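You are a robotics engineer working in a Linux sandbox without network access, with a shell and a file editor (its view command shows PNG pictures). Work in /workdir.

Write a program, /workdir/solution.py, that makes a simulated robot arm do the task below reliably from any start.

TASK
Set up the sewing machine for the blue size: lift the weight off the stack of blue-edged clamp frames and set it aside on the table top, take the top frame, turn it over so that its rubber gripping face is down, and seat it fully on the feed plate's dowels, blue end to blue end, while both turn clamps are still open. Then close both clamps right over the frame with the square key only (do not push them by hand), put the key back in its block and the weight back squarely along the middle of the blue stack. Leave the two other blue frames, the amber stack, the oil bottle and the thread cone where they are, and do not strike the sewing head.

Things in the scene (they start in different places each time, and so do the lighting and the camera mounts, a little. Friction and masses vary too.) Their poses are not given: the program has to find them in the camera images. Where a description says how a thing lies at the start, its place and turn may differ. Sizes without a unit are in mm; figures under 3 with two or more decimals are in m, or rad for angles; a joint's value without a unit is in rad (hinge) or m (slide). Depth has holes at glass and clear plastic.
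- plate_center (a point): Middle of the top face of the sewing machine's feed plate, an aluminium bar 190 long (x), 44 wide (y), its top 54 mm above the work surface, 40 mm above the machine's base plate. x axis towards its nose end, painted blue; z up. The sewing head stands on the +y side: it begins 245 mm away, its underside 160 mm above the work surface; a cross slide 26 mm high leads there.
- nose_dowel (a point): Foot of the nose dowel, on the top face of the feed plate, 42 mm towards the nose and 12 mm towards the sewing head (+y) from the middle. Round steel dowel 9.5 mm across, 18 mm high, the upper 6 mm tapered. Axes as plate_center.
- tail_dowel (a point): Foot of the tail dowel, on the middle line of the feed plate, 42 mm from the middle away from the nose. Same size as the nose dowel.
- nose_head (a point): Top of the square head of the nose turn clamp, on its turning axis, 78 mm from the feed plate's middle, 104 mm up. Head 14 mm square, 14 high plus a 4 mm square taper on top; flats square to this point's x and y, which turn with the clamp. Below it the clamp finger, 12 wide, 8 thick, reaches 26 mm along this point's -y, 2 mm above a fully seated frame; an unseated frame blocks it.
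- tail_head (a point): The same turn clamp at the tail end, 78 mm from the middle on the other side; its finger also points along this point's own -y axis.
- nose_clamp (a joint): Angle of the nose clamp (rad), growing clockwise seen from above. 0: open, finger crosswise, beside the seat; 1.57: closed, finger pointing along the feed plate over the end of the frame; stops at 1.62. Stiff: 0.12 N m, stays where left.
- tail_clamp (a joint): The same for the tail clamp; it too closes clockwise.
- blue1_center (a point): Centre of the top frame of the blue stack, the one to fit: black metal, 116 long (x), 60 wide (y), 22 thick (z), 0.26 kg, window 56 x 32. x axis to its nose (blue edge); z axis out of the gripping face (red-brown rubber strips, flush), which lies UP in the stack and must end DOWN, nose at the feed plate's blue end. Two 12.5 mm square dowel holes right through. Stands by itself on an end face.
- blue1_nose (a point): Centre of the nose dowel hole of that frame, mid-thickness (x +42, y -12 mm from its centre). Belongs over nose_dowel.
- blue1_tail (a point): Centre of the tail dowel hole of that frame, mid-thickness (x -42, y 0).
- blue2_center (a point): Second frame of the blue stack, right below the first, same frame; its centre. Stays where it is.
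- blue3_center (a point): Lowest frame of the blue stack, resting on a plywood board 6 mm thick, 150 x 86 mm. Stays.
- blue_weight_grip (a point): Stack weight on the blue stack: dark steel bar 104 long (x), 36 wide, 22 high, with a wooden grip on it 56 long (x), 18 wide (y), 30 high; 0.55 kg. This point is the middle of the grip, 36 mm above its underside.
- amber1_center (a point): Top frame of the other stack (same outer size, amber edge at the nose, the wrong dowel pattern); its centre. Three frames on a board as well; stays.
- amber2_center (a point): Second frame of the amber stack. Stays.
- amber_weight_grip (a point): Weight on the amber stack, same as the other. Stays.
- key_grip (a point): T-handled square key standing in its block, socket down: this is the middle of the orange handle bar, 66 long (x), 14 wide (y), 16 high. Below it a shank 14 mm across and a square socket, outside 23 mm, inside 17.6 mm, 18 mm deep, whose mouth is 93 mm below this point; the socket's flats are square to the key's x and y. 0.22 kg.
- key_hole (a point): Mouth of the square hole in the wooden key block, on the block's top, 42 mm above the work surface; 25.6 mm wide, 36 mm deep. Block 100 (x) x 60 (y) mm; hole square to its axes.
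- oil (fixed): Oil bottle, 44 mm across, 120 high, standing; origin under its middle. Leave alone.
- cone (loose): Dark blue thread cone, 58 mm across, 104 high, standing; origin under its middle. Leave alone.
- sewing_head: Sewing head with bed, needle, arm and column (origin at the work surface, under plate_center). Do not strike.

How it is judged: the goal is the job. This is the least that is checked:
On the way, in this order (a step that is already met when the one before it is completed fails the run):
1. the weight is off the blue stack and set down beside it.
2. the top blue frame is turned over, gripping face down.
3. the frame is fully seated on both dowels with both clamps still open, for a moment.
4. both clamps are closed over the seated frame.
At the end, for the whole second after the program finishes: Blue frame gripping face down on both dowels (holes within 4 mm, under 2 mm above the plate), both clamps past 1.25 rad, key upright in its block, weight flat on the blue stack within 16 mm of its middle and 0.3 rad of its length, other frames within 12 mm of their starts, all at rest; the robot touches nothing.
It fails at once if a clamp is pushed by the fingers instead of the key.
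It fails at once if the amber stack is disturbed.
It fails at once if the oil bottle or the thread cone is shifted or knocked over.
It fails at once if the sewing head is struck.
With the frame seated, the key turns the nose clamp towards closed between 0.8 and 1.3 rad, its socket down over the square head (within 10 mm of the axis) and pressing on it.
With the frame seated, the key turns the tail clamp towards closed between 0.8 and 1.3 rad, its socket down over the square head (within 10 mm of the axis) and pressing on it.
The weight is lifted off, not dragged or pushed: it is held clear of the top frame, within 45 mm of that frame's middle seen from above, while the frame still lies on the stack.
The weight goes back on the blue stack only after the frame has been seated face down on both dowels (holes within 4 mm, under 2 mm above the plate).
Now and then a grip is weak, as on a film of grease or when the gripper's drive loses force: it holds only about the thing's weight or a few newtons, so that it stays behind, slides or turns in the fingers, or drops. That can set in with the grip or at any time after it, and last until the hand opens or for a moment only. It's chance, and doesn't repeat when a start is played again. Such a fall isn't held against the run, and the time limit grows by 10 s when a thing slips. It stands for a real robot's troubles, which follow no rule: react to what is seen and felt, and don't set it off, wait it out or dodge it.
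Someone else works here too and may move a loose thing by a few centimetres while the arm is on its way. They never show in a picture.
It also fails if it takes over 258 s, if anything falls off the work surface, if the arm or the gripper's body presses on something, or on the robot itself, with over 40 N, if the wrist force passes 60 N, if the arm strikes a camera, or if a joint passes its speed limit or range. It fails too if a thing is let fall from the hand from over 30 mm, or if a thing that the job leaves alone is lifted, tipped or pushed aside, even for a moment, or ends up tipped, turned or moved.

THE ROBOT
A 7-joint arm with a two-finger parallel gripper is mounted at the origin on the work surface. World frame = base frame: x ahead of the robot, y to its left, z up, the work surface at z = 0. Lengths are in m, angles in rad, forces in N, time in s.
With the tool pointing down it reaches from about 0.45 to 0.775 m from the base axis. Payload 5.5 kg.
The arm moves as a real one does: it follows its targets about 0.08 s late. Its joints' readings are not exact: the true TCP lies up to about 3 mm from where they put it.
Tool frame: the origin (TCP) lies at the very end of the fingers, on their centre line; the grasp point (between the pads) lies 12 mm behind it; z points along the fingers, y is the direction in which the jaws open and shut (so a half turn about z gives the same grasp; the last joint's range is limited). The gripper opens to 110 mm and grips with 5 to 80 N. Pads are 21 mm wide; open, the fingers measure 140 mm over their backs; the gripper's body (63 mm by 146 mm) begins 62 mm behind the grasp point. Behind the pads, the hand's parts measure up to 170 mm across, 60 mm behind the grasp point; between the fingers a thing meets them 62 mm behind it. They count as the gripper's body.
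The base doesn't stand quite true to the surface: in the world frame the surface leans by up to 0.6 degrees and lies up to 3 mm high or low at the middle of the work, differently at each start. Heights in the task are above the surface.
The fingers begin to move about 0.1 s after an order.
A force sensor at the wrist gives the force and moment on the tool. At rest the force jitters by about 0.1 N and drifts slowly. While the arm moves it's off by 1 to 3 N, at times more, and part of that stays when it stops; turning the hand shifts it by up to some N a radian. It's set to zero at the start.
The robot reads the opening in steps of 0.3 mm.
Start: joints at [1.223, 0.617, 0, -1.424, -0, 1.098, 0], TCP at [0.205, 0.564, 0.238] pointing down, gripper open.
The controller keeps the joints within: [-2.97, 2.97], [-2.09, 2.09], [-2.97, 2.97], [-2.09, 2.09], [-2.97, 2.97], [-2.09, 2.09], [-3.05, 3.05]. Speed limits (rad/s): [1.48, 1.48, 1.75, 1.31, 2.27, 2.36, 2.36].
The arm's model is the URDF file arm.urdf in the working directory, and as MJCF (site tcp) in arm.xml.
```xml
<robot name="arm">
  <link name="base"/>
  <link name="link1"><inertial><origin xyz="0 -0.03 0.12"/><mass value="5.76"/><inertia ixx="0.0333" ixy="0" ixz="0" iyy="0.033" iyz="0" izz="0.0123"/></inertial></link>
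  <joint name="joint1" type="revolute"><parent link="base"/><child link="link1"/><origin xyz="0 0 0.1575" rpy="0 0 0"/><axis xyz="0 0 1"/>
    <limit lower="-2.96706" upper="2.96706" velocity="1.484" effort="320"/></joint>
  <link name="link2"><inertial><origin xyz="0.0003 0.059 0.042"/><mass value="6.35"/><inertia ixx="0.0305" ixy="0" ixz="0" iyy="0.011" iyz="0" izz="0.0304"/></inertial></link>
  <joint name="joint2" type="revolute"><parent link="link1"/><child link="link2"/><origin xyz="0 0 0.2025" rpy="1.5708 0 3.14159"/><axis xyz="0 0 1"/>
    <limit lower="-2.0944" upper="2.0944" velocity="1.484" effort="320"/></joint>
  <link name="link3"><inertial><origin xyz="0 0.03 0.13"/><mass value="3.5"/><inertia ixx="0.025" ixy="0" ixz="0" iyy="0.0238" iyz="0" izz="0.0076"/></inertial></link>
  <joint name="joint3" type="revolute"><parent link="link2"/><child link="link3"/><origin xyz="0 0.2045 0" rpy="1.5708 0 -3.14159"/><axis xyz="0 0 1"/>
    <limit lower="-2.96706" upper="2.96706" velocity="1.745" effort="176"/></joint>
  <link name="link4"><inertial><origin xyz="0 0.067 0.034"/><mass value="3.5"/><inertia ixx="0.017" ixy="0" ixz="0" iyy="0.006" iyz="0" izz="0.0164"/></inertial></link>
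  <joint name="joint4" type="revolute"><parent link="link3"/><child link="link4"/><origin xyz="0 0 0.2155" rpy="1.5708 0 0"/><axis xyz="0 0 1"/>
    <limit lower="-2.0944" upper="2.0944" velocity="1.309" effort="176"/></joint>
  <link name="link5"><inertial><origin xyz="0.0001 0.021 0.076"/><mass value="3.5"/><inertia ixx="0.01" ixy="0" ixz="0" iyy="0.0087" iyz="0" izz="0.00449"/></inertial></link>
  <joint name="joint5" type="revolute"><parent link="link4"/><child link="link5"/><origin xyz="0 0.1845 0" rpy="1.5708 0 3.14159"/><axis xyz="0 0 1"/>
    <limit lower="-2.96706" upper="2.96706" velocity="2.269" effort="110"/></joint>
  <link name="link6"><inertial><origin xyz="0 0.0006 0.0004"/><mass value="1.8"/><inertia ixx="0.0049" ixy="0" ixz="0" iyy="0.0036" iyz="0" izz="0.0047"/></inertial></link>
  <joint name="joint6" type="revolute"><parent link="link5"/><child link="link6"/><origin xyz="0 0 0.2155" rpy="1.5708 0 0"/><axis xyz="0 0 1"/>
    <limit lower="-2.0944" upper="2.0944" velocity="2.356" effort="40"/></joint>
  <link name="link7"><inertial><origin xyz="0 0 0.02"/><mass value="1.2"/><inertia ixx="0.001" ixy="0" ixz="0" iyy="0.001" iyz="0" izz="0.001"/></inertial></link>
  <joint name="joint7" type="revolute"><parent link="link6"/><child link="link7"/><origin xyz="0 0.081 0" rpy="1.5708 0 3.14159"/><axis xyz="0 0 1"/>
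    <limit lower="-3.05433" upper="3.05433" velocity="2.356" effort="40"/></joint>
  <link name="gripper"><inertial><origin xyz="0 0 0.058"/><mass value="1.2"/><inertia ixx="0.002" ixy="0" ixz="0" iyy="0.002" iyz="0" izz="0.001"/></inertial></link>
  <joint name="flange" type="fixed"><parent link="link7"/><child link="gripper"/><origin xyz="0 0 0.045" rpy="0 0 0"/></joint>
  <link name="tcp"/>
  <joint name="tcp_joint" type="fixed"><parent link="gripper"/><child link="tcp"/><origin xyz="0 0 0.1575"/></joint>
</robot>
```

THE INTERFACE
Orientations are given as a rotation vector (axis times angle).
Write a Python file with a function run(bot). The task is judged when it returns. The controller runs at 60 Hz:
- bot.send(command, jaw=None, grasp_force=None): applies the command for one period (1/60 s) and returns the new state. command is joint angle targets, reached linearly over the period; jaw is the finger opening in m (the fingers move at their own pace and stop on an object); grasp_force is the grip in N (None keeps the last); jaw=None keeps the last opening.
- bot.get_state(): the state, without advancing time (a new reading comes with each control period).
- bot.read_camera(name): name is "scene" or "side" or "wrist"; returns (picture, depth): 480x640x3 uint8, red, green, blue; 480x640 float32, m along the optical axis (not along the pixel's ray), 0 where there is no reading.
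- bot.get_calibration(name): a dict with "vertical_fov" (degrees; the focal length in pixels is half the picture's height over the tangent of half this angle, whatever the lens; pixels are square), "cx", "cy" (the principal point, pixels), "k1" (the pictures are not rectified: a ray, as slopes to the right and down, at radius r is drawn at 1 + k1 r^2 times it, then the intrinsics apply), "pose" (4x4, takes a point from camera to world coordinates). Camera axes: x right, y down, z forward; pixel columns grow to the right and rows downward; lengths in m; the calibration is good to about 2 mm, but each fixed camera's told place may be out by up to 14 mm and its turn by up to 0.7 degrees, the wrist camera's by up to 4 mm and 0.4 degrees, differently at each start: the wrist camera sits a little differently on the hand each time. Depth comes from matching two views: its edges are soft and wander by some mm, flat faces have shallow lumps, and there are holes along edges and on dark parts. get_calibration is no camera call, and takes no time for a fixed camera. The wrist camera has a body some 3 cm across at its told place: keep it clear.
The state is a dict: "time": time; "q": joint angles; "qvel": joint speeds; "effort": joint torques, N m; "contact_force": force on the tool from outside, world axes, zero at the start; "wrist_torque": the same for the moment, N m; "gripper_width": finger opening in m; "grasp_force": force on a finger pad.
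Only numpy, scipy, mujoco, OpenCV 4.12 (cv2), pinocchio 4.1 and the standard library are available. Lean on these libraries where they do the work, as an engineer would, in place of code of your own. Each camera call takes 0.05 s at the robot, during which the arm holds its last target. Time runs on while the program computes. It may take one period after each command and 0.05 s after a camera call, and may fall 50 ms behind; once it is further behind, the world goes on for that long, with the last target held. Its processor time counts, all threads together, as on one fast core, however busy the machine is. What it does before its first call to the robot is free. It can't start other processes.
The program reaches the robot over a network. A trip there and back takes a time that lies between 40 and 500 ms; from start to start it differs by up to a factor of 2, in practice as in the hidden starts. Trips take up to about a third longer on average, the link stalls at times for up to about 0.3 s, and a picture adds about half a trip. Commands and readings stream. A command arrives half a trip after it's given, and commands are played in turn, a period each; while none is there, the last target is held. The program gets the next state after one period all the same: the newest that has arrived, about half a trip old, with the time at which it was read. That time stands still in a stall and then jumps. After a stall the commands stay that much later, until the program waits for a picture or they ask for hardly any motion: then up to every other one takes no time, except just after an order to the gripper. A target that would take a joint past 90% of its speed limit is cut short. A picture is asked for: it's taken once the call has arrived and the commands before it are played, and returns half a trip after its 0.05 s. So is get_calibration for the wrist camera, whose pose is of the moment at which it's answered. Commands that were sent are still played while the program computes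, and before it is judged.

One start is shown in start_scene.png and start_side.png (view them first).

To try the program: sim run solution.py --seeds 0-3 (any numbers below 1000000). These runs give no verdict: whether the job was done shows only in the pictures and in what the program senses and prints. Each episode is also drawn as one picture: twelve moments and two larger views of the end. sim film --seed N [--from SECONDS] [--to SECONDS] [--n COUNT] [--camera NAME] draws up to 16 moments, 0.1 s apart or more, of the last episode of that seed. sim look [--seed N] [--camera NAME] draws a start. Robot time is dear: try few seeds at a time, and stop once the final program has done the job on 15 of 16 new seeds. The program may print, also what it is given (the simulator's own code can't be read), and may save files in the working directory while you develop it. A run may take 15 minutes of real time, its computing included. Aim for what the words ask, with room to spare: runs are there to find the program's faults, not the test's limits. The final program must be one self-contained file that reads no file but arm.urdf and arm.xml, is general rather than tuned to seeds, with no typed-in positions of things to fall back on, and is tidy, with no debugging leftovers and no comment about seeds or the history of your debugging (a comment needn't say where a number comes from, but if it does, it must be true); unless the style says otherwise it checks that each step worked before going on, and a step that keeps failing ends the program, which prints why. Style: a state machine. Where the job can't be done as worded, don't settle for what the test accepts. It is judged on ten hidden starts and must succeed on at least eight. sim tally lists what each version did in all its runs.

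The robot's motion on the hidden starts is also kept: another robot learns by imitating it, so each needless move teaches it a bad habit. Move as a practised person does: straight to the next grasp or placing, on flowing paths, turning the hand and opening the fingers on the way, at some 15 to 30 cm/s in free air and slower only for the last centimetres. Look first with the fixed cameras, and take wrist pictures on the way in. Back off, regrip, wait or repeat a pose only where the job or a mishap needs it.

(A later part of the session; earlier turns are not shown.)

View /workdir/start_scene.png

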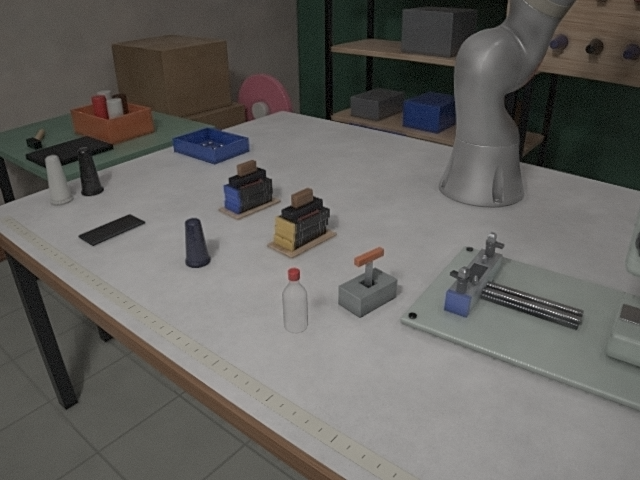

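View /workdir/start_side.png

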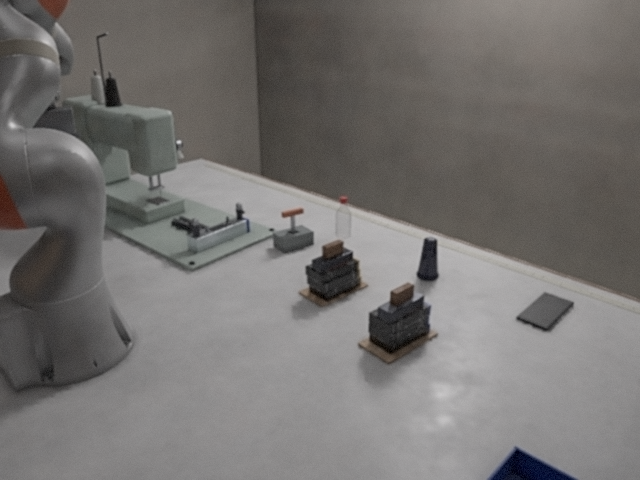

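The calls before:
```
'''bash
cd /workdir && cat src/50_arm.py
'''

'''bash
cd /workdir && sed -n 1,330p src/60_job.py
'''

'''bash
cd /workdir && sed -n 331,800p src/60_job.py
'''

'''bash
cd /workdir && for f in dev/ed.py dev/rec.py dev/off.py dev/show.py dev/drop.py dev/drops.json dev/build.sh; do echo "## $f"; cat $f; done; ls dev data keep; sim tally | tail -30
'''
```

```text
# ---------------------------------------------------------------- the arm

class Setback(Exception):
    """A step did not work; it may be tried again."""


class Bump(Setback):
    """The hand or its load ran into something."""


class WeakGrip(Setback):
    """The fingers' force has dropped."""


class Lost(Setback):
    """A thing is not in the hand, or not where it was."""


class Arm:
    """Kinematics, and the playing of paths. A path is a list of (joint angles, seconds to get there)."""

    LIMITS = np.array([2.9, 2.04, 1.0, 2.07, 2.9, 2.04, 2.98])
    SPEEDS = 0.72 * np.array([1.48, 1.48, 1.75, 1.31, 2.27, 2.36, 2.36])
    SHOULDER, WRIST = 0.36 * Z, -0.2835 * Z     # in the base frame, and in the tool frame

    def __init__(self, bot):
        self.model = mujoco.MjModel.from_xml_path("arm.xml")
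        self.data = mujoco.MjData(self.model)
        self.bot = bot
        self.state = bot.get_state()
        self.q = np.array(self.state["q"])
        self.opening = self.state["gripper_width"]
        self.least_width = 0.0
        self.forces = deque([self.state["contact_force"]] * 30, maxlen=30)

    def fk(self, q):
        self.data.qpos[:] = q
        mujoco.mj_kinematics(self.model, self.data)
        return pose(self.data.site_xpos[0], self.data.site_xmat[0].reshape(3, 3))

    @property
    def tool(self):
        return self.fk(self.q)

    def ik(self, T, seed, last_limit=2.93):
        """Joint angles near the seed; the elbow swivels only to keep the last joint off its limit."""
        q, J = np.array(seed), np.zeros((6, 7))
        for _ in range(30):
            now = self.fk(q)
            error = np.r_[T[:3, 3] - now[:3, 3], cv2.Rodrigues(T[:3, :3] @ now[:3, :3].T)[0].ravel()]
            if abs(error).max() < 2e-5:
                return q if np.all(abs(q[:6]) < self.LIMITS[:6]) and q[3] < -0.25 else None
            mujoco.mj_comPos(self.model, self.data)
            mujoco.mj_jacSite(self.model, self.data, J[:3], J[3:], 0)
            for locked in (2, 6):
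                free = J * (np.arange(7) != locked)
                step = free.T @ np.linalg.solve(free @ free.T + 1e-5 * np.eye(6), error)
                if abs(q[6]) < last_limit or step[6] * q[6] < 0:
                    break
            q += step * min(1, 0.4 / abs(step).max())
            q[6] = np.clip(q[6], -last_limit, last_limit)
        return None

    def spans(self, tools, margin=0.0):
        """Whether the elbow can bend and stretch enough, for each tool pose."""
        stretch = norm(tools[..., :3, :3] @ self.WRIST + tools[..., :3, 3] - self.SHOULDER, axis=-1)
        return (stretch > 0.42 + margin) & (stretch < 0.812 - margin)

    def solve(self, T, near):
        """The elbow-up posture for T that is soonest reached from another, or None."""
        if not self.spans(T):
            return None
        swing = heading(apply(T, self.WRIST))
        jaws = turn_between(T[:3, 2], -Z)[:3, :3] @ T[:3, 1]
        q = self.ik(T, [swing, 0.8, 0, -1.4, 0, 1.0, wrap(swing + PI / 2 - heading(jaws))], last_limit=np.inf)
        if q is None:
            return None
        q[6] = wrap(q[6])
        if abs(q[6]) < 2.8:
            return q
        found = [self.ik(T, np.r_[q[:6], end], last_limit=2.8) for end in (2.8, -2.8)]
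        return min((q for q in found if q is not None), default=None,
                   key=lambda q: self.effort(near, q) + 3 * abs(q[2]))

    def effort(self, a, b):
        """About how many seconds lie between two postures."""
        return norm((a - b) / self.SPEEDS)

    def poses(self, a, b, bow=0 * Z):
        """Postures and tool poses from a to b: the tool turns as the joints do, and moves in a line or bow."""
        start, end = self.fk(a)[:3, 3], self.fk(b)[:3, 3]
        count = int(max((norm(end - start) + 2 * norm(bow)) / 0.02, abs(b - a).max() / 0.12)) + 2
        phase = np.linspace(0, PI, count + 1)[:, None]
        shares = (1 - np.cos(phase)) / 2
        seeds = a + shares * (b - a)
        tools = np.array([self.fk(q) for q in seeds])
        tools[:, :3, 3] = (start + shares * (end - start) + np.sin(phase) * bow * Z
                           + np.sin(PI * shares) * bow * (1, 1, 0))
        return seeds, tools

    def follow(self, seeds, tools, speed):
        """Path through the poses, or None if it is out of reach."""
        path, last = [], seeds[0]
        for k in range(1, len(seeds)):
            seed = last + seeds[k] - seeds[k - 1]
            seed[2] = seeds[k, 2]
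            q = self.ik(tools[k], seed, self.LIMITS[6])
            if q is None or abs(q - last).max() > 0.5:
                return None
            path.append((q, max(norm(tools[k, :3, 3] - tools[k - 1, :3, 3]) / speed,
                                (abs(q - last) / self.SPEEDS).max(), 1e-4)))
            last = q
        return path

    def line(self, start, T, speed):
        """Straight path from a posture to a tool pose nearby."""
        end = self.ik(T, start)
        path = None if end is None else self.follow(*self.poses(start, end), speed)
        if path is None:
            raise Setback("a pose is out of reach")
        return path

    def send(self, q, jaw=None, grip=None):
        if jaw is not None:
            self.opening = jaw
        self.q, self.state = q, self.bot.send(q, jaw=jaw, grasp_force=grip)
        self.forces.append(self.state["contact_force"])

    def force_jump(self):
        """Change of force over the last half second, which leaves out the sensor's slow errors;
        0 if the force is easing."""
        forces = np.array(self.forces)
        now, before = forces[-2:].mean(0), forces[:8].mean(0)
        return norm(now - before) if norm(now) > norm(before) - BUMP else 0.0

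    def play(self, path, orders=(), watch=None, blend=0.4, crash=CRASH):
        """Plays a path with its corners rounded over `blend` seconds.

        orders: (step of the path, opening, grip) for the gripper, given once that step is passed;
        watch: called every period; may raise a Setback. After a Bump the arm backs away, else it brakes.
        """
        times = np.cumsum([0] + [seconds for _, seconds in path])
        knots = np.array([self.q] + [q for q, _ in path])
        window = windows.hann(int(blend * RATE) | 1)
        lead = len(window) // 2
        clock = np.arange(1 - lead, times[-1] * RATE + lead) / RATE
        targets = np.array([np.interp(clock, times, joint) for joint in knots.T]).T
        targets = ndimage.convolve1d(targets, window / window.sum(), axis=0, mode="nearest")
        orders = sorted(orders, key=lambda order: order[0])
        for k, (now, q) in enumerate(zip(clock, targets)):
            due = orders and now >= times[orders[0][0]]
            self.send(q, *(orders.pop(0)[1:] if due else ()))
            try:
                if self.state["gripper_width"] < self.least_width:
                    raise Lost("it slipped out of the fingers")
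                if self.force_jump() > crash:
                    raise Bump("something is in the way")
                if watch:
                    watch()
            except Bump:
                self.run_out(targets[k::-1], np.r_[np.full(36, 1.2), np.linspace(1.2, 0, 20)])
                raise
            except Setback:
                self.run_out(targets[k:], np.linspace(1, 0, 12))
                raise

    def run_out(self, targets, paces):
        """Goes along the targets at the given paces."""
        for step in np.cumsum(paces):
            self.send(np.array([np.interp(step, np.arange(len(targets)), joint) for joint in targets.T]))
        self.forces.extend([self.state["contact_force"]] * self.forces.maxlen)

    def wait(self, done, seconds):
        """Holds still until done() or for that long; tells which."""
        for _ in range(int(seconds * RATE)):
            self.send(self.q)
            if done():
                return True
        return False
```

```text
# ---------------------------------------------------------------- the job

class State(Enum):
    SURVEY = auto()
    TAKE_WEIGHT = auto()
    PARK_WEIGHT = auto()
    TAKE_FRAME = auto()
    PUT_DOWN = auto()       # to be taken another way: this is how the frame is turned over
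    SEAT_FRAME = auto()
    TAKE_KEY = auto()
    CLOSE_CLAMP = auto()
    RETURN_KEY = auto()
    RESTORE_WEIGHT = auto()
    CHECK_GRIP = auto()
    FIND_AGAIN = auto()
    DONE = auto()


TAKE = dict(weight=State.TAKE_WEIGHT, frame=State.TAKE_FRAME, key=State.TAKE_KEY)


class Robot:
    """Skills: looking, travelling clear of things, picking and placing."""

    def __init__(self, bot):
        self.bot, self.arm, self.world = bot, Arm(bot), World()
        calibration = bot.get_calibration("wrist")
        self.lens, self.mount = Lens(calibration), inv(self.arm.tool) @ calibration["pose"]
        self.subject = None     # name of the thing being handled
        self.held = None        # its pose in the tool frame, while it is in the hand
        self.grasp = None
        self.failed = []        # grasps to which no way was found
        self.lifted_from = None  # the tool's pose at the grasp, until the thing is on its way
        self.exit = []          # tool poses by which to leave before going anywhere else

    # -- seeing

    def calibrate_mount(self):
        """Corrects the wrist camera's place by where it sees the fingers."""
        view = View(*self.bot.read_camera("wrist"), self.lens, self.mount)
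        hand = visible_hand(self.arm.state["gripper_width"])
        seen = view.fit(hand, pose(), (4, 4, 4, 0.4, 0.4, 0.4), pivot=self.mount[:3, 3])
        if view.support(hand, seen) < SEEN:
            raise Setback("the wrist camera does not show the fingers")
        self.mount = inv(seen) @ self.mount

    def look(self):
        self.arm.wait(lambda: False, 0.05)
        view = View(*self.bot.read_camera("wrist"), self.lens, self.arm.tool @ self.mount)
        self.world.update_surface(view)
        if self.held is not None:
            self.measure_held(view)
        return view

    def measure_held(self, view):
        """Measures how the thing sits in the fingers, in which it can slide and turn about the jaw axis."""
        shape, tool = SHAPES[self.subject], self.arm.tool
        if self.arm.state["gripper_width"] < self.arm.least_width:
            raise Lost("it slipped out of the fingers")
        jaws = abs(self.held[1, :3])
        slack = np.r_[8 - 7.5 * jaws, 0.3 + 10 * jaws]
        T = view.fit(shape, tool @ self.held, slack)
        if not view.shows(shape, T) or angle_between(T[2, :3], (tool @ self.held)[2, :3]) > 4 * DEG:
            pads = pose(-12 * MM * Z)
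            guesses = [shifted(tool @ pads @ spin(Y, turn) @ inv(pads) @ self.held, -sag * Z)
                       for turn in np.arange(-90, 91, 6) * DEG for sag in np.arange(-10, 41, 5) * MM]
            guesses.sort(key=lambda guess: -view.support(shape, guess, 6 * MM))
            fits = [view.fit(shape, guess, slack) for guess in [self.world.at[self.subject], *guesses[:3]]]
            T = max([T, *fits], key=lambda guess: view.support(shape, guess, 2 * MM))
        if view.support(shape, T) < SEEN / 2:
            raise Setback(f"the {self.subject} cannot be made out in the hand")
        self.held, self.world.at[self.subject] = inv(tool) @ T, T

    # -- travelling

    def clearance(self, tools, openings, load=None, skip=()):
        """Least distance from the hand, the wrist and a load's points to anything, for each tool pose."""
        points = np.vstack([hand_points(opening) for opening in openings] + ([] if load is None else [load]))
        balls = np.array([[*self.mount[:3, 3], 0.024], [0, 0, -0.19, 0.055], [*Arm.WRIST, 0.085]])
        radii = np.r_[np.zeros(len(points)), balls[:, 3]]
        points = np.vstack([points, balls[:, :3]]) @ tools[:, :3, :3].transpose(0, 2, 1) + tools[:, None, :3, 3]
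        return (np.minimum(self.world.distance(points, skip), self.world.height(points)) - radii).min(1)

    def reach(self, T, opening, skip, margin=1 * MM, near=None):
        """A posture for a tool pose that leaves room to come and go and the hand clear of things, or None."""
        around = np.array([T, T @ pose(-HOVER * Z), shifted(T, 50 * MM * Z)])
        if (not from_above(T) or not self.arm.spans(around, 3 * MM).all()
                or self.clearance(T[None], [opening], skip=skip)[0] < margin):
            return None
        return self.arm.solve(T, self.arm.q if near is None else near)

    def route(self, start, goal, opening):
        """The straightest path between two postures that keeps clear, and its load off what must stay."""
        load = None if self.held is None else apply(self.held, SHAPES[self.subject].outline)
        skip = [] if self.held is None else [self.subject]
        openings = {self.arm.opening, opening} if self.held is None else [self.grasp.width]
        outward = unit((self.arm.fk(start) + self.arm.fk(goal))[:3, 3] * (1, 1, 0))
        bows = sorted((up * Z + out * outward for up in (0, 0.02, 0.045, 0.07, 0.1, 0.14)
                       for out in (0, 0.03, -0.03, 0.07, -0.07, 0.12)), key=norm)
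        for wary, bow in product((True, False) if load is not None else (False,), bows):
            seeds, tools = self.arm.poses(start, goal, bow)
            if not self.arm.spans(tools).all():
                continue
            if wary:
                below = (tools @ self.held)[:, :3, 3] * (1, 1, 0) + 0.02 * Z
                if self.world.distance(below, only=["amber", *self.world.clutter]).min() < 0.04:
                    continue
            clear = self.clearance(tools, openings, load, skip)
            gone = np.cumsum(np.r_[0, norm(np.diff(tools[:, :3, 3], axis=0), axis=1)])
            needed = np.minimum(0.6 * clear[0] + 0.1 * gone, 0.6 * clear[-1] + 0.1 * (gone[-1] - gone))
            if np.all(clear >= np.minimum(needed, CLEARANCE) - 2 * MM):
                path = self.arm.follow(seeds, tools, FAST)
                if path:
                    return path
        raise Setback("there is no free path")

    def leave(self):
        """The path out of the last grasp or placing, and the posture it ends in."""
        path, q = [], self.arm.q
        for T in self.exit:
            path += self.arm.line(q, T, NEAR)
            q = path[-1][0]
        return path, q

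    def travel(self, T, opening=None, posture=None):
        """Leaves, and goes on to a tool pose, setting the fingers on the way."""
        path, start = self.leave()
        goal = self.arm.solve(T, start) if posture is None else self.arm.ik(T, posture)
        if goal is None:
            raise Setback("a pose is out of reach")
        orders = [] if opening is None else [(len(path) + 1, opening, None)]
        path += self.route(start, goal, opening or self.arm.opening)
        origin = self.arm.tool[:3, 3]
        try:
            self.arm.play(path, orders, self.watch_lift if self.lifted_from is not None else None, blend=0.5)
        except Setback:
            gone = norm(self.arm.tool[:3, 3] - origin)
            self.exit = [T for T in self.exit[-1:] if gone < norm(T[:3, 3] - origin)]
            raise
        self.exit, self.lifted_from = [], None

    def watch_lift(self):
        """Stops a lift if the grip fails while the thing may still be standing where it was."""
        state = self.arm.state
        moved = self.arm.fk(state["q"])[:3, 3] - self.lifted_from[:3, 3]
        if state["grasp_force"] < 0.7 * FIRM and norm(moved) < 12 * MM:
            raise WeakGrip(f"the grip on the {self.subject} is weak")

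    # -- picking

    def possible(self, options, T=None, near=None, margin=1 * MM):
        """Those of the grasps that can be made on the subject, best first, with their postures."""
        T = self.world.at[self.subject] if T is None else T
        near = self.arm.q if near is None else near
        options = [g for g in options if from_above(T @ g.tool) and not any(g is other for other in self.failed)]
        for rank in sorted({g.rank for g in options}):
            found = [(g, self.reach(T @ g.tool, g.opening, [self.subject], margin, near))
                     for g in options if g.rank == rank]
            yield from sorted(((g, q) for g, q in found if q is not None),
                              key=lambda option: self.arm.effort(near, option[1]))

    def pick(self, choose, notice=None):
        """Takes the subject with the grasp that choose() gives, measuring it on the way in.
        notice() gets that view too."""
        arm, world, name = self.arm, self.world, self.subject
        for _ in range(3):
            self.grasp, posture = choose()
            expected = world.at[name] @ self.grasp.tool
            try:
                self.travel(expected @ pose(-HOVER * Z), self.grasp.opening, posture)
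            except Setback:
                self.failed.append(self.grasp)
                raise
            view = self.look()
            if notice:
                notice(view)
            if not world.locate(view, name, tilt=0.3 if self.grasp.rank < RESCUE else 2.0):
                raise Lost("it is not where it was")
            if name == "frame":
                world.orient_frame(view)
            T = world.at[name] @ self.grasp.tool
            if (norm((T - expected)[:3, 3]) < 0.05 and norm((T - expected)[:3, :3]) < 0.7
                    and arm.ik(T, arm.q) is not None
                    and self.clearance(T[None], [self.grasp.opening], skip=[name])[0] > 0.5 * MM):
                break
        else:
            raise Setback(f"the {name} cannot be reached")
        path = arm.line(arm.q, T @ pose(-38 * MM * Z), NEAR)
        path += arm.line(path[-1][0], T, 0.8 * NEAR)
        self.exit = [T @ pose(-HOVER * Z)]
        arm.play(path)
        arm.send(arm.q, max(self.grasp.width - 12 * MM, 0), FIRM)
        arm.wait(lambda: arm.state["grasp_force"] > 0.85 * FIRM, 0.9)
        if abs(arm.state["gripper_width"] - self.grasp.width) > 3 * MM:
            self.release()
            raise Setback(f"the fingers did not close on the {name}")
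        self.held, self.failed = inv(self.grasp.tool), []
        arm.least_width = self.grasp.width - 4 * MM
        self.lifted_from, self.exit = T, [shifted(T, LIFT[name] * Z)]

    # -- placing

    def carrying(self, T):
        """Tool pose that has the held thing at T."""
        return T @ inv(self.held)

    def handiest(self, goals, option, margin=1 * MM):
        """Of equally good poses for the subject in a grasp, the one that is soonest reached, or None."""
        found = [(T, self.reach(T @ option.tool, option.opening, [self.subject], margin)) for T in goals]
        return min(((T, q) for T, q in found if q is not None), default=(None,),
                   key=lambda found: self.arm.effort(self.arm.q, found[1]))[0]

    def hold(self):
        """The present grasp, as last measured."""
        return self.grasp._replace(tool=inv(self.held))

    def carry(self, T, above, asides=((0, 0),)):
        """Brings the held thing above T and looks. So as not to hide the place, it stops at the nearest
        of the asides (mm, along the tool's x and y)."""
        arm, tool = self.arm, self.carrying(T)
        level = unit(tool[:3, :2].T * (1, 1, 0))
        stops = [shifted(tool, above * Z + np.array(aside) * MM @ level) for aside in asides]
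        stops, posture = [stop for stop in stops if arm.spans(stop)], arm.solve(tool, arm.q)
        if posture is None or not stops:
            raise Setback("a pose is out of reach")
        self.travel(min(stops, key=lambda stop: norm((stop - arm.tool)[:3, 3])), posture=posture)
        return self.look()

    def lower(self, T, entry):
        """Lowers the held thing to T in a light grip, slowly over the entry; backs off if it meets anything."""
        arm, tool = self.arm, self.carrying(T)
        above = tool.copy()
        above[:3, 3] += entry * unit(np.r_[-self.world.plane[:2], 1])
        posture = arm.ik(above, arm.q)
        if posture is None:
            raise Setback("a pose is out of reach")
        path = [(q, 1.5 * seconds) for q, seconds in self.route(arm.q, posture, arm.opening)]
        orders = [(len(path) - 1, None, LIGHT)]
        path += arm.line(posture, tool, SLOW)

        def watch():
            if arm.force_jump() > BUMP and arm.fk(arm.state["q"])[2, 3] > tool[2, 3] + 8 * MM:
                raise Bump(f"the {self.subject} met something on its way down")

        try:
            arm.play(path, orders, watch, crash=np.inf)
        except Bump:
            arm.send(arm.q, grip=FIRM)
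            raise
        self.world.at[self.subject] = T

    def release(self):
        arm, width, opening = self.arm, self.grasp.width, self.grasp.opening
        self.held, self.lifted_from, arm.least_width = None, None, 0.0
        arm.send(arm.q, opening)
        if not arm.wait(lambda: arm.state["gripper_width"] > width + 0.3 * (opening - width), 2.0):
            raise Setback("the fingers do not open")
        self.exit = [arm.tool @ pose(-45 * MM * Z)]

    def put_on_surface(self, xy, yaw, attitude):
        """Puts the held thing down on the work surface, if the place proves to be free."""
        world, name = self.world, self.subject
        T = world.resting(name, xy, yaw, attitude)
        view = self.carry(T, 40 * MM)
        points = world.unexplained(view.cloud(3)[0], 12 * MM)
        points = points[(world.height(points) < 30 * MM) & (SHAPES[name].distance(T, points) < 15 * MM)]
        for blob in blobs(points, 6 * MM, 40, crowd=3):
            world.add_clutter(blob)
            raise Setback("the place is not free")
        self.lower(world.resting(name, xy, yaw, attitude), 14 * MM)
        self.release()

    def plan_rest(self, option, posture, attitudes, onward, goal):
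        """Place, yaw and attitude in which to put the subject down from a grasp, on the way to a goal,
        so that one of the onward grasps can be made; None if there is none. Handiest is to reach in
        sideways with the fingers pointing ahead, and to take the thing again from the far side."""
        arm, world, name = self.arm, self.world, self.subject
        spots = np.array([r * np.array([np.cos(a), np.sin(a)])
                          for r in np.arange(0.32, 0.72, 0.02) for a in np.arange(-70, 30, 3) * DEG])
        spots = spots[world.distance(np.c_[spots, np.full(len(spots), 0.01)], [name]) > 0.085]
        spots = spots[np.argsort(norm(spots - world.at[name][:2, 3], axis=1) + norm(spots - goal[:2, 3], axis=1))]
        ahead = (goal - world.at[name])[:2, 3]
        for attitude, handy in product(attitudes, (True, False)):
            lying = world.resting(name, np.zeros(2), 0, attitude)
            margin = CLEARANCE if attitude is NOSE_UP else 1 * MM

            def fits(g):
                tool = lying @ g.tool
                return from_above(tool) and self.clearance(tool[None], [g.opening], skip=world.at)[0] > margin

            follow_ups = list(islice(filter(fits, sorted(onward, key=lambda g: g.rank)), 8)) if fits(option) else []
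            if not follow_ups:
                continue
            bearings = [90, 70, 110] if handy else [10, 50, 90, 130, 170]
            yaws = heading(spots.T)[:, None] + np.outer([1, -1], bearings).ravel() * DEG
            places = np.tile(pose(), (*yaws.shape, 1, 1))
            places[..., :3, :3] = Rotation.from_euler("z", yaws.reshape(-1, 1)).as_matrix().reshape(*yaws.shape, 3, 3)
            places[..., :2, 3] = spots[:, None]
            tools = places @ lying @ option.tool
            likely = self.roomy(tools) & ((tools[..., :2, 2] @ ahead >= 0) | (not handy))
            likely[likely] = np.any([self.roomy(places[likely] @ lying @ g.tool) for g in follow_ups[:3]], axis=0)
            for spot in np.flatnonzero(likely.any(1))[:36:3]:
                plans = []
                for yaw in yaws[spot, likely[spot]]:
                    T = world.resting(name, spots[spot], yaw, attitude)
                    put = self.reach(T @ option.tool, option.opening, [name], margin, posture)
                    for again, taken in () if put is None else islice(self.possible(follow_ups, T, put, margin), 1):
                        plans.append((arm.effort(posture, put) + arm.effort(put, taken) + again.rank, yaw))
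                if plans:
                    return spots[spot], min(plans)[1], attitude
        return None

    def roomy(self, tools):
        """Quick test of many tool poses for reach and for room about the hand."""
        ok = self.arm.spans(tools, 15 * MM)
        if ok.any():
            body = tools[ok][:, None, :3, 3] - tools[ok][:, None, :3, 2] * np.array([[0.08], [0.15]])
            ok[ok] = self.world.distance(body, [self.subject]).min(1) > 0.08
        return ok


class Job(Robot):
    """The state machine: one method for each state, which returns the next state."""

    def __init__(self, bot):
        super().__init__(bot)
        self.open_clamps = ["tail", "nose"]
        self.interrupted = None  # the state to go on with once the grip is checked
        self.rest = None        # planned place, yaw and attitude for PUT_DOWN
```

```text
    def run(self):
        state, setbacks = State.SURVEY, Counter()
        while state is not State.DONE:
            try:
                state = getattr(self, state.name.lower())()
            except Setback as setback:
                setbacks[state] += 1
                print(f"{self.arm.state['time']:.1f} s, {state.name}: {setback}")
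                if setbacks[state] > MAX_SETBACKS:
                    print(f"Giving up: {state.name} keeps failing.")
                    return
                if isinstance(setback, Lost):
                    state = State.FIND_AGAIN
                elif isinstance(setback, WeakGrip):
                    state, self.interrupted = State.CHECK_GRIP, state
                elif self.held is None and self.subject and state is not State.FIND_AGAIN:
                    state = TAKE[self.subject]
        print("The frame is seated and clamped; key and weight are back.")

    def survey(self):
        calibration = self.bot.get_calibration("scene")
        if not self.world.survey(View(*self.bot.read_camera("scene"), Lens(calibration), calibration["pose"])):
            raise Setback("the scene camera does not show all the things")
        self.calibrate_mount()
        return State.TAKE_WEIGHT

    # -- choosing grasps

    def key_goals(self):
        return [self.world.at["block"] @ KEY_IN_BLOCK @ spin(Z, quarter * PI / 2) for quarter in range(4)]

    def can_seat(self, option):
        return self.handiest([self.world.at["plate"] @ SEAT], option, 5 * MM) is not None

    def final_grasps(self):
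        """The grasps with which the subject can be put to its use."""
        return [g for g in GRASPS[self.subject] if g.final and (self.subject != "frame" or self.can_seat(g))]

    def plan_standing(self, option, posture):
        """Where to put the frame down so that it can be taken from its back and seated."""
        return self.plan_rest(option, posture, READY["frame"], self.final_grasps(), self.world.at["plate"])

    def plan_clearing(self, option, posture):
        """Where to lay a thing that cannot be righted from where it is."""
        name = self.subject
        onward = [g for g in GRASPS[name] if rights(name, g)]
        return self.plan_rest(option, posture, FALLEN[name], onward, self.world.at[name])

    def choose_grasp(self, near=None):
        """A grasp for using the subject; else one for righting it; else one for moving it to where it can be."""
        name, self.rest = self.subject, None
        for found in self.possible(self.final_grasps(), near=near):
            return found
        for option, posture in islice(self.possible([g for g in GRASPS[name] if rights(name, g)]), 8):
            self.rest = self.plan_standing(option, posture) if name == "frame" else None
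            if self.rest or name == "weight" or name == "key" and self.handiest(self.key_goals(), option) is not None:
                return option, posture
        for option, posture in islice(self.possible(GRASPS[name]), 8):
            self.rest = self.plan_clearing(option, posture)
            if self.rest:
                return option, posture
        raise Lost(f"the {name} lies where it cannot be grasped")

    def put_down(self):
        hold, plan, self.rest = self.hold(), self.rest, None
        if plan is None and self.subject == "frame":
            plan = self.plan_standing(hold, self.arm.q)
        plan = plan or self.plan_clearing(hold, self.arm.q)
        if plan is None:
            raise Setback(f"there is no place to put the {self.subject} down")
        self.put_on_surface(*plan)
        return TAKE[self.subject]

    # -- the weight

    def take_weight(self):
        world, first, near = self.world, bool(self.open_clamps), None
        if first:       # turn the hand as it will be needed for the frame
            self.subject = "frame"
            grasps = [g for g in GRASPS["frame"] if g.rank < RESCUE]
            near = next(self.possible(grasps, margin=-np.inf), (None, None))[1]

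        def notice(view):
            if not first:
                world.locate(view, "pile")
            elif world.locate(view, "frame"):
                world.at["pile"] = world.at["frame"] @ pose(-11 * MM * Z)
                world.locate(view, "amber")

        self.subject = "weight"
        self.pick(lambda: self.choose_grasp(near), notice)
        if self.rest:
            return State.PUT_DOWN
        return State.PARK_WEIGHT if first or not self.grasp.final else State.RESTORE_WEIGHT

    def park_weight(self):
        """Sets the weight down at the nearest free place beside the stack."""
        world = self.world
        pile = world.at["pile"][:3, 3]
        yaw = heading(world.at["weight"][:, 0])
        turns, margin = ([0], 18 * MM) if self.grasp.final else (np.arange(0, 360, 45) * DEG, 1 * MM)
        for distance, bearing in product(np.arange(0.11, 0.3, 0.02), np.arange(0, 360, 15) * DEG):
            xy = pile[:2] + distance * np.array([np.cos(bearing), np.sin(bearing)])
            if not 0.48 < norm(xy) < 0.73:
                continue
            for turn in turns:
                T = world.on_surface(xy, yaw + turn)
                if (world.distance(apply(T, WEIGHT.outline), ["weight"]).min() > 45 * MM
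                        and self.reach(self.carrying(T), self.grasp.opening, ["weight"], margin) is not None):
                    self.put_on_surface(xy, yaw + turn, pose())
                    return State.TAKE_FRAME if self.open_clamps else State.TAKE_WEIGHT
        raise Setback("there is no free place for the weight")

    def restore_weight(self):
        world = self.world

        def goal():
            T = self.handiest([world.at["pile"] @ spin(Z, turn) for turn in (0, PI)], self.hold())
            if T is None:
                raise Setback("the stack cannot be reached")
            return T

        world.locate(self.carry(goal(), 35 * MM, [(0, 45), (0, -45)]), "pile")
        self.lower(goal(), 14 * MM)
        self.release()
        if not world.locate(self.look(), "weight", 10 * MM, 6 * DEG, tilt=5.0):
            raise Lost("it is not on the stack")
        on_pile = inv(world.at["pile"]) @ world.at["weight"]
        if norm(on_pile[:3, 3]) > 7 * MM or abs(on_pile[0, 0]) < np.cos(0.12) or on_pile[2, 2] < np.cos(0.05):
            raise Setback("the weight does not lie squarely on the stack")
        self.arm.play(self.arm.line(self.arm.q, self.arm.tool @ pose(-0.08 * Z), 1.5 * NEAR))
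        return State.DONE

    # -- the frame

    def take_frame(self):
        self.subject = "frame"
        self.pick(self.choose_grasp)
        return State.PUT_DOWN if self.rest else State.SEAT_FRAME

    def seat_frame(self):
        world = self.world
        if not self.can_seat(self.hold()):
            return State.PUT_DOWN
        view = self.carry(world.at["plate"] @ SEAT, 62 * MM, [(0, 80), (0, -80)])
        if not world.locate(view, "plate", 35 * MM, 6 * DEG, tilt=0.3):
            raise Setback("the feed plate is not in sight")
        if not self.can_seat(self.hold()):
            return State.PUT_DOWN
        self.lower(world.at["plate"] @ SEAT, 28 * MM)
        self.release()
        view = self.look()
        if not world.locate(view, "frame", 5 * MM, 0, tilt=8.0):
            raise Lost("it is not on the feed plate")
        off = apply(inv(world.at["plate"] @ SEAT) @ world.at["frame"], FRAME.corners) - FRAME.corners
        if -off[:, 2].min() > 2.5 * MM or norm(off[:, :2], axis=1).max() > 6 * MM:
            raise Setback("the frame is not seated")
        return State.TAKE_KEY

    # -- the key

    def take_key(self):
        self.subject = "key"
        self.pick(self.choose_grasp, lambda view: self.world.locate(view, "block"))
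        if self.rest:
            return State.PUT_DOWN
        return State.CLOSE_CLAMP if self.open_clamps and self.grasp.final else State.RETURN_KEY

    def key_is_straight(self):
        """Whether the key sits well enough in the fingers to turn a clamp."""
        return angle_between(self.held[:3, 2], -Z) < 10 * DEG and self.held[2, 3] < -3 * MM

    def turn_path(self, start, head, key, angle):
        """Path that turns the key clockwise about the head's axis, gently at the end."""
        path, steps = [], np.linspace(0, angle, int(abs(angle) / 0.15) + 2)
        for before, turned in zip(steps, steps[1:]):
            q = self.arm.ik(self.carrying(head @ spin(Z, -turned) @ inv(head) @ key), start, self.arm.LIMITS[6])
            if q is None:
                raise Setback("the turn is out of reach")
            path.append((q, abs(turned - before) / (1.4 if abs(angle - before) > 0.3 else 0.6)))
            start = q
        return path

    def close_clamp(self):
        arm, world, name = self.arm, self.world, self.open_clamps[0]
        options = []
        for quarter in range(4):
            fit = KEY_ON_HEAD @ spin(Z, quarter * PI / 2)
            tool = self.carrying(world.at[name] @ fit)
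            q = self.reach(tool, self.grasp.width, ["key"])
            finger_in_sight = world.at[name][:3, 1] @ tool[:3, 0] > -0.7
            if q is not None and finger_in_sight and q[6] + SHUT + KEY_PLAY < 2.8:
                options.append((arm.effort(arm.q, q), quarter, fit))
        if not options or not self.key_is_straight():
            return State.RETURN_KEY
        fit = min(options)[2]
        finger = -world.at[name][:3, 1] @ self.carrying(world.at[name] @ fit)[:3, 1]
        view = self.carry(world.at[name] @ fit, 40 * MM, [(26, 0), (8, -28 * np.sign(finger))])
        if not world.locate_clamp(view, name, 6 * MM):
            raise Setback(f"the {name} clamp is not in sight")
        if not self.key_is_straight():
            return State.RETURN_KEY
        head, angle = world.at[name], world.clamp_angle(name)
        if angle < SHUT_ENOUGH:
            key = shifted(head @ fit, -0.7 * MM * Z)
            self.lower(key, 28 * MM)
            turn = SHUT - angle + KEY_PLAY
            arm.play(self.turn_path(arm.q, head, key, turn), blend=0.3, crash=45)
            view = self.look()
            weak = arm.state["grasp_force"] < 0.8 * LIGHT or arm.state["gripper_width"] > self.grasp.width + 2 * MM
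            eased = head @ spin(Z, 0.2 - turn) @ fit
            self.exit = [self.carrying(shifted(eased, lift * MM * Z)) for lift in (1, 40)]
            arm.send(arm.q, grip=FIRM)
            if not world.locate_clamp(view, name, 0) or world.clamp_angle(name) < SHUT_ENOUGH:
                on_head = norm((inv(key) @ world.at["key"])[:3, 3]) < 8 * MM
                if weak and on_head:
                    self.release()
                raise Setback(f"the {name} clamp is not shut")
        self.open_clamps.pop(0)
        return State.CLOSE_CLAMP if self.open_clamps else State.RETURN_KEY

    def return_key(self):
        world = self.world

        def goal():
            T = self.handiest(self.key_goals(), self.hold())
            if T is None:
                raise Setback("the key block cannot be reached")
            return T

        asides = [(25, 0), (0, 25), (0, -25)] if self.key_is_straight() else [(0, 75), (0, -75)]
        view = self.carry(goal(), 60 * MM, asides)
        if not world.locate(view, "block", tilt=0.3) and view.support(BLOCK, world.at["block"]) < 0:
            raise Setback("the key block is not where it was")
        self.lower(goal(), 45 * MM)
        self.release()
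        if not world.locate(self.look(), "key", 5 * MM, 0, tilt=5.0):
            raise Lost("it is not in its block")
        if norm((inv(world.at["block"] @ KEY_IN_BLOCK) @ world.at["key"])[:3, 3]) > 9 * MM:
            raise Setback("the key is not down in its block")
        return State.TAKE_KEY if self.open_clamps else State.TAKE_WEIGHT

    # -- after a slip

    def check_grip(self):
        """After a weak grip at a lift: takes the thing anew if it stayed behind, else carries on with it."""
        name, start, self.lifted_from = self.subject, self.lifted_from, None
        before = self.world.at[name]
        self.look()
        if abs(self.world.at[name][2, 3] - before[2, 3]) < 5 * MM:
            self.release()
            return TAKE[name]
        self.exit = [shifted(start, (LIFT[name] + 10 * MM) * Z)]
        return self.interrupted

    def find_again(self):
        """Finds the thing that has slipped or been moved: where it was, or else anywhere below the hand."""
        arm, world, name = self.arm, self.world, self.subject
        if self.held is not None:
            self.release()
            self.exit = []
        if name in world.at:
            view = self.look()
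            if world.locate(view, name, 15 * MM, 12 * DEG, tilt=8.0) and view.shows(SHAPES[name], world.at[name]):
                return TAKE[name]
            del world.at[name]
            self.exit = self.exit or [shifted(arm.tool, 30 * MM * Z)]
        here = arm.tool
        xy = unit(here[:2, 3]) * np.clip(norm(here[:2, 3]), 0.46, 0.66)
        for height in (0.21, 0.33):
            overview = pose(np.r_[xy, height]) @ spin(Z, heading(xy)) @ spin(X, PI)
            if norm(here[:2, 3]) > 0.52:
                overview = overview @ spin(Z, PI)
            self.travel(overview, 0.1)
            view = self.look()
            for other in {"pile", "amber", "block", "plate"}:
                world.locate(view, other, 25 * MM, 6 * DEG)
            if world.search(view, name):
                return TAKE[name]
        raise Setback(f"the {name} is nowhere to be seen")


def run(bot):
    Job(bot).run()
```

```text
## dev/ed.py
p='/workdir/src/'
def sub(f,a,b):
    import glob
    f=glob.glob(p+f+'*')[0]; s=open(f).read(); assert s.count(a)==1,(f,s.count(a),a); open(f,'w').write(s.replace(a,b))
def between(f,a,b,new):
    import glob
    f=glob.glob(p+f+'*')[0]; s=open(f).read(); i=s.index(a); j=s.index(b,i); open(f,'w').write(s[:i]+new+s[j:])
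## dev/rec.py
# development wrapper: runs solution.py and records what it sees
import sys, pickle, os, time, traceback, numpy as np
sys.path.insert(0,'/workdir')
import solution as S
np.set_printoptions(precision=1,suppress=True,linewidth=170)
def six(T): return np.r_[T[:3,3]*1000,np.degrees(S.cv2.Rodrigues(np.ascontiguousarray(T[:3,:3]))[0].ravel())]
class Bot:
    def __init__(s,b): s.b=b; s.log=[]; s.pics=[]; s.notes=[]; s.job=None
    def send(s,q,jaw=None,grasp_force=None):
        st=s.b.send(q,jaw=jaw,grasp_force=grasp_force); s.log.append((np.array(q),jaw,grasp_force,st)); return st
    def get_state(s): return s.b.get_state()
    def get_calibration(s,n): return s.b.get_calibration(n)
    def read_camera(s,n):
        r=s.b.read_camera(n); j=s.job
        s.pics.append(dict(name=n,im=r[0],d=r[1].astype(np.float32),t=s.b.get_state()['time'],state=s.b.get_state(),cal=s.b.get_calibration(n) if n!='wrist' else None,
            q=j.arm.q.copy(),mount=j.mount.copy(),at=dict(j.world.at),held=j.held,subject=j.subject,i=len(s.log)))
        return r
def make(bot,hook=None):
    b=Bot(bot); j=S.Job(b); b.job=j
    def note(*a): b.notes.append(f"{j.arm.state['time']:6.1f} "+' '.join(str(x) for x in a))
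    def trace(o,n,f):
        g=getattr(o,n)
        def h(*a,**k):
            t=time.process_time(); pre=f(None,a,None,None) if f else None
            r=g(*a,**k)
            if f: f(pre,a,r,time.process_time()-t)
            return r
        setattr(o,n,h)
    for st in S.State:
        if st.name!='DONE': trace(j,st.name.lower(),lambda p,a,r,dt,st=st: note('==',st.name) if dt is None else None)
    def loc(p,a,r,dt):
        if dt is None: return j.world.at.get(a[1],np.eye(4))
        T=j.world.at.get(a[1],np.eye(4)); note('  locate',a[1],r,six(np.linalg.inv(p)@T),'on %.2f thr %.2f'%a[0].evidence(a[0].facing(j.world.shapes[a[1]],T)[0],.004),'%.0fms'%(dt*1e3),('ang %.2f'%j.world.clamp_angle(a[1]) if a[1] in('nose','tail') else ''))
        b.pics[-1].setdefault('fits',[]).append((a[1],T))
    for n in ('locate','locate_clamp','search'): trace(j.world,n,loc)
    def held(p,a,r,dt):
        if dt is None: return j.held
        note('  held',six(np.linalg.inv(p)@j.held),'on %.2f thr %.2f'%a[0].evidence(a[0].facing(S.SHAPES[j.subject],j.world.at[j.subject])[0],.004),'%.0fms'%(dt*1e3)); b.pics[-1].setdefault('fits',[]).append((j.subject,j.world.at[j.subject]))
    trace(j,'measure_held',held)
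    for n in ('route','choose_grasp'): trace(j,n,lambda p,a,r,dt,n=n: note('  ',n,'%.0fms'%(dt*1e3)) if dt and dt>.08 else None)
    def low(p,a,r,dt):
        if dt is None: return len(b.log)
        F=np.array([l[3]['contact_force'] for l in b.log[p:]]); F=F-F[max(0,len(F)-75)]; note('  lower dF max',abs(F[-60:]).max(0),'end',F[-1])
    trace(j,'lower',low)
    if hook: hook(j,b,note)
    err=None
    try: j.run()
    except BaseException as e:
        err=e
        if isinstance(e,Exception): note(traceback.format_exc()[-900:])
    G=[14]*40; closing=False; run=[]; on=False
    for q,jw,g,st in b.log:
        G=[g]*40 if (g and jw is not None) else G[1:]+[g or G[-1]]
        if jw is not None: on=False; closing=g is not None
        if st['grasp_force']>40 and closing: on=True
        if on and st['grasp_force']<.8*min(G): run.append((round(st['time'],1),round(st['grasp_force'])))
    b.notes.append('low grip: '+str(sorted(dict(run).items())))
    tag=os.environ.get('X') or '%04d'%int(b.pics[0]['cal']['pose'][0,3]*1e6%1e4)
    print('tag',tag); open(f'/workdir/data/r_{tag}.txt','w').write('\n'.join(b.notes)+'\n')
    for p in b.pics[:-26]:
        if p['name']=='wrist': p['im']=p['d']=None
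    pickle.dump(dict(log=b.log,pics=b.pics,lens=(j.lens.focal,j.lens.centre,j.lens.k1),mount=j.mount),open(f'/workdir/data/r_{tag}.pkl','wb'))
    if err: raise err
def run(bot): make(bot)
## dev/off.py
import sys,pickle,glob,time; sys.path.insert(0,'/workdir')
from solution import *
np.set_printoptions(precision=1,suppress=True,linewidth=170)
def six(T): return np.r_[T[:3,3]*1000,np.degrees(cv2.Rodrigues(np.ascontiguousarray(T[:3,:3]))[0].ravel())]
def draw(v,items,k=2,crop=None):
    im=cv2.resize((255*(v.picture[...,::-1]/255.)**.8).astype(np.uint8),None,fx=k,fy=k,interpolation=cv2.INTER_CUBIC)
    for sh,T in items:
        C=inv(v.camera)@T; p=apply(C,sh.edges[:,0]); r=unit(p)
        f=np.minimum((r*(sh.edges[:,2]@C[:3,:3].T)).sum(1),(r*(sh.edges[:,3]@C[:3,:3].T)).sum(1))<0
        f&=v.lookup(v.nearest,p)>p[:,2]-.007
        for u in v.lens.project(p[f]): cv2.circle(im,tuple(np.rint((u+.5)*k-.5).astype(int)),1 if k>2 else 0,(0,255,0),-1)
    if crop: im=im[crop[1]*k:crop[3]*k,crop[0]*k:crop[2]*k]
    return im
def load(tag):
    D=pickle.load(open(f'/workdir/{"keep" if tag[0] in "de" else "data"}/r_{tag}.pkl','rb')); f,c,k=D['lens']
    D['cal']=dict(vertical_fov=2*np.degrees(np.arctan(240/f)),cx=c[0],cy=c[1],k1=k); D['L']=Lens(D['cal']); return D
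class Fake:
    def __init__(s,D,i): s.D=D; s.q=D['log'][i][0]; s.st=dict(D['log'][i][3],q=s.q); s.sent=[]
    def get_state(s): return s.st
    def get_calibration(s,n): return dict(s.D['cal'],pose=Arm(s).tool@s.D['mount'])
    def send(s,q,jaw=None,grasp_force=None): s.sent.append(q); return s.st
def job(D,k,i=None):
    p=D['pics'][k]; j=Job(Fake(D,min(p['i'],len(D['log'])-1) if i is None else i)); s=D['pics'][0]
    j.world.survey(View(s['im'],s['d'],Lens(s['cal']),s['cal']['pose'])); j.world.at.update({k:v for k,v in p['at'].items() if k in j.world.shapes}); j.held=p['held']; j.subject=p['subject']
    v=View(p['im'],p['d'],D['L'],j.arm.fk(p['q'])@D['mount']); j.world.update_surface(v); return j,v
def sheet(D,ks,cols=3,k=1):
    a=Arm(Fake(D,0)); ims=[]
    for i in ks:
        p=D['pics'][i]; v=View(p['im'],p['d'],D['L'],a.fk(p['q'])@D['mount']); im=draw(v,[(SHAPES[n],T) for n,T in p.get('fits',[])],k)
        cv2.putText(im,f"{i} t={p['t']:.1f}",(5,im.shape[0]-8),0,.7,(0,255,255),2); ims.append(im)
    while len(ims)%cols: ims.append(ims[0]*0)
    cv2.imwrite('/workdir/pics/m.png',np.vstack([np.hstack(ims[i:i+cols]) for i in range(0,len(ims),cols)]))
## dev/show.py
import sys,glob,re
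for t in sys.argv[1:] or [f[7:11] for f in sorted(glob.glob('data/r_*.txt'))]:
    print('#####',t)
    for l in open(f'/workdir/data/r_{t}.txt'):
        l=l.rstrip(); m=re.search(r'\[([^\]]*)\]',l)
        if '==' in l: print(l.split()[0],l.split()[-1],end='; '); continue
        if ('held' in l or 'locate' in l or 'lower' in l) and m:
            v=[abs(float(x)) for x in m.group(1).split()]; on=re.search(r'on (\S+) thr (\S+)',l); ang=re.search(r'ang (\S+)',l)
            odd='False' in l or ('held' in l and max(v)>2.5) or ('lower' in l and max(v)>6) or ('locate' in l and not ang and max(v)>20) or (on and not ang and (float(on[1])<.3 or float(on[2])>.25*float(on[1])))
            if ang and not odd: print('ang',ang[1],end='; ')
            if not odd: continue
        print('\n',l)
## dev/drop.py
# development only: opens the fingers a little at a chosen moment, to test the recovery
import sys, json; sys.path.insert(0,'/workdir/dev')
import rec, numpy as np
def run(bot):
    tag='%04d'%int(bot.get_calibration('scene')['pose'][0,3]*1e6%1e4)
    plans=json.load(open('/workdir/dev/drops.json')); plan=plans.get(tag) or plans['*']
    def hook(j,b,note):
        st=dict(n=None,todo=list(plan))
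        for name in ('park_weight','put_down','seat_frame','close_clamp','return_key','restore_weight'):
            def wrap(f,name=name):
                def g():
                    st['n']=0 if st['todo'] and st['todo'][0][0]==name else None
                    return f()
                return g
            setattr(j,name,wrap(getattr(j,name)))
        send=b.send
        def s(q,jaw=None,grasp_force=None):
            if st['n'] is not None and j.held is not None:
                st['n']+=1; k=int(st['todo'][0][1]*60)
                if st['n']==k: jaw=j.grasp.width+.008; note('FORCED DROP at',rec.six(j.arm.tool)[:3])
                if st['n']==k+20: jaw=max(0,j.grasp.width-.012); st['n']=None; st['todo'].pop(0)
            return send(q,jaw=jaw,grasp_force=grasp_force)
        b.send=s
    rec.make(bot,hook)
## dev/drops.json
{"5096":[["park_weight",0.9]],"6425":[["put_down",1.0],["return_key",1.2]],"7045":[["seat_frame",1.7]],"3765":[["close_clamp",1.3]]}
## dev/build.sh
cd /workdir; cat src/[0-9]*.py > solution.py
data:
p1_5662.pkl
r_0771.pkl
r_0771.txt
r_1020.pkl
r_1020.txt
r_2683.pkl
r_2683.txt
r_4329.pkl
r_4329.txt
r_4676.pkl
r_4676.txt
r_5330.pkl
r_5330.txt
r_8008.pkl
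r_8008.txt
r_8058.pkl
r_8058.txt
s0_0_1331.pkl
s0_1_1334.pkl
s0_2_1335.pkl
s0_3_1330.pkl
s0_4_1913.pkl
s0_5_1914.pkl
s0_6_1910.pkl
s0_7_1919.pkl

dev:
build.sh
drop.py
drops.json
ed.py
kin.py
off.py
probe0.py
probe1.py
rec.py
refit.py
show.py
tr.py
util.py
vt.py

keep:
r_d3765.pkl
r_d5096.pkl
r_d6425.pkl
r_d7045.pkl
r_e6425.pkl
r_e7045.pkl
version 1, dev/probe0.py: 8 runs, on seeds 0-7; peak wrist force 0 N, highest fall 0 mm, largest shift of a thing to be left alone 0 mm
version 2, dev/probe1.py: 3 runs, on seeds 0-2; peak wrist force 61 N, highest fall 0 mm, largest shift of a thing to be left alone 0 mm
version 3, dev/rec.py: 2 runs, on seeds 1; peak wrist force 15 N, highest fall 0 mm, largest shift of a thing to be left alone 0 mm
version 4, dev/rec.py: 4 runs, on seeds 2-5; peak wrist force 30 N, highest fall 0 mm, largest shift of a thing to be left alone 0 mm
version 5, dev/rec.py: 12 runs, on seeds 3-10; peak wrist force 46 N, highest fall 0 mm, largest shift of a thing to be left alone 0 mm
version 6, dev/drop.py: 4 runs, on seeds 6-9; peak wrist force 8 N, highest fall 70 mm, largest shift of a thing to be left alone 0 mm
version 7, dev/drop.py: 4 runs, on seeds 6-9; peak wrist force 29 N, highest fall 72 mm, largest shift of a thing to be left alone 0 mm
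version 8, dev/rec.py: 8 runs, on seeds 10-17; peak wrist force 41 N, highest fall 2 mm, largest shift of a thing to be left alone 0 mm
The program as it stands hasn't run.
```

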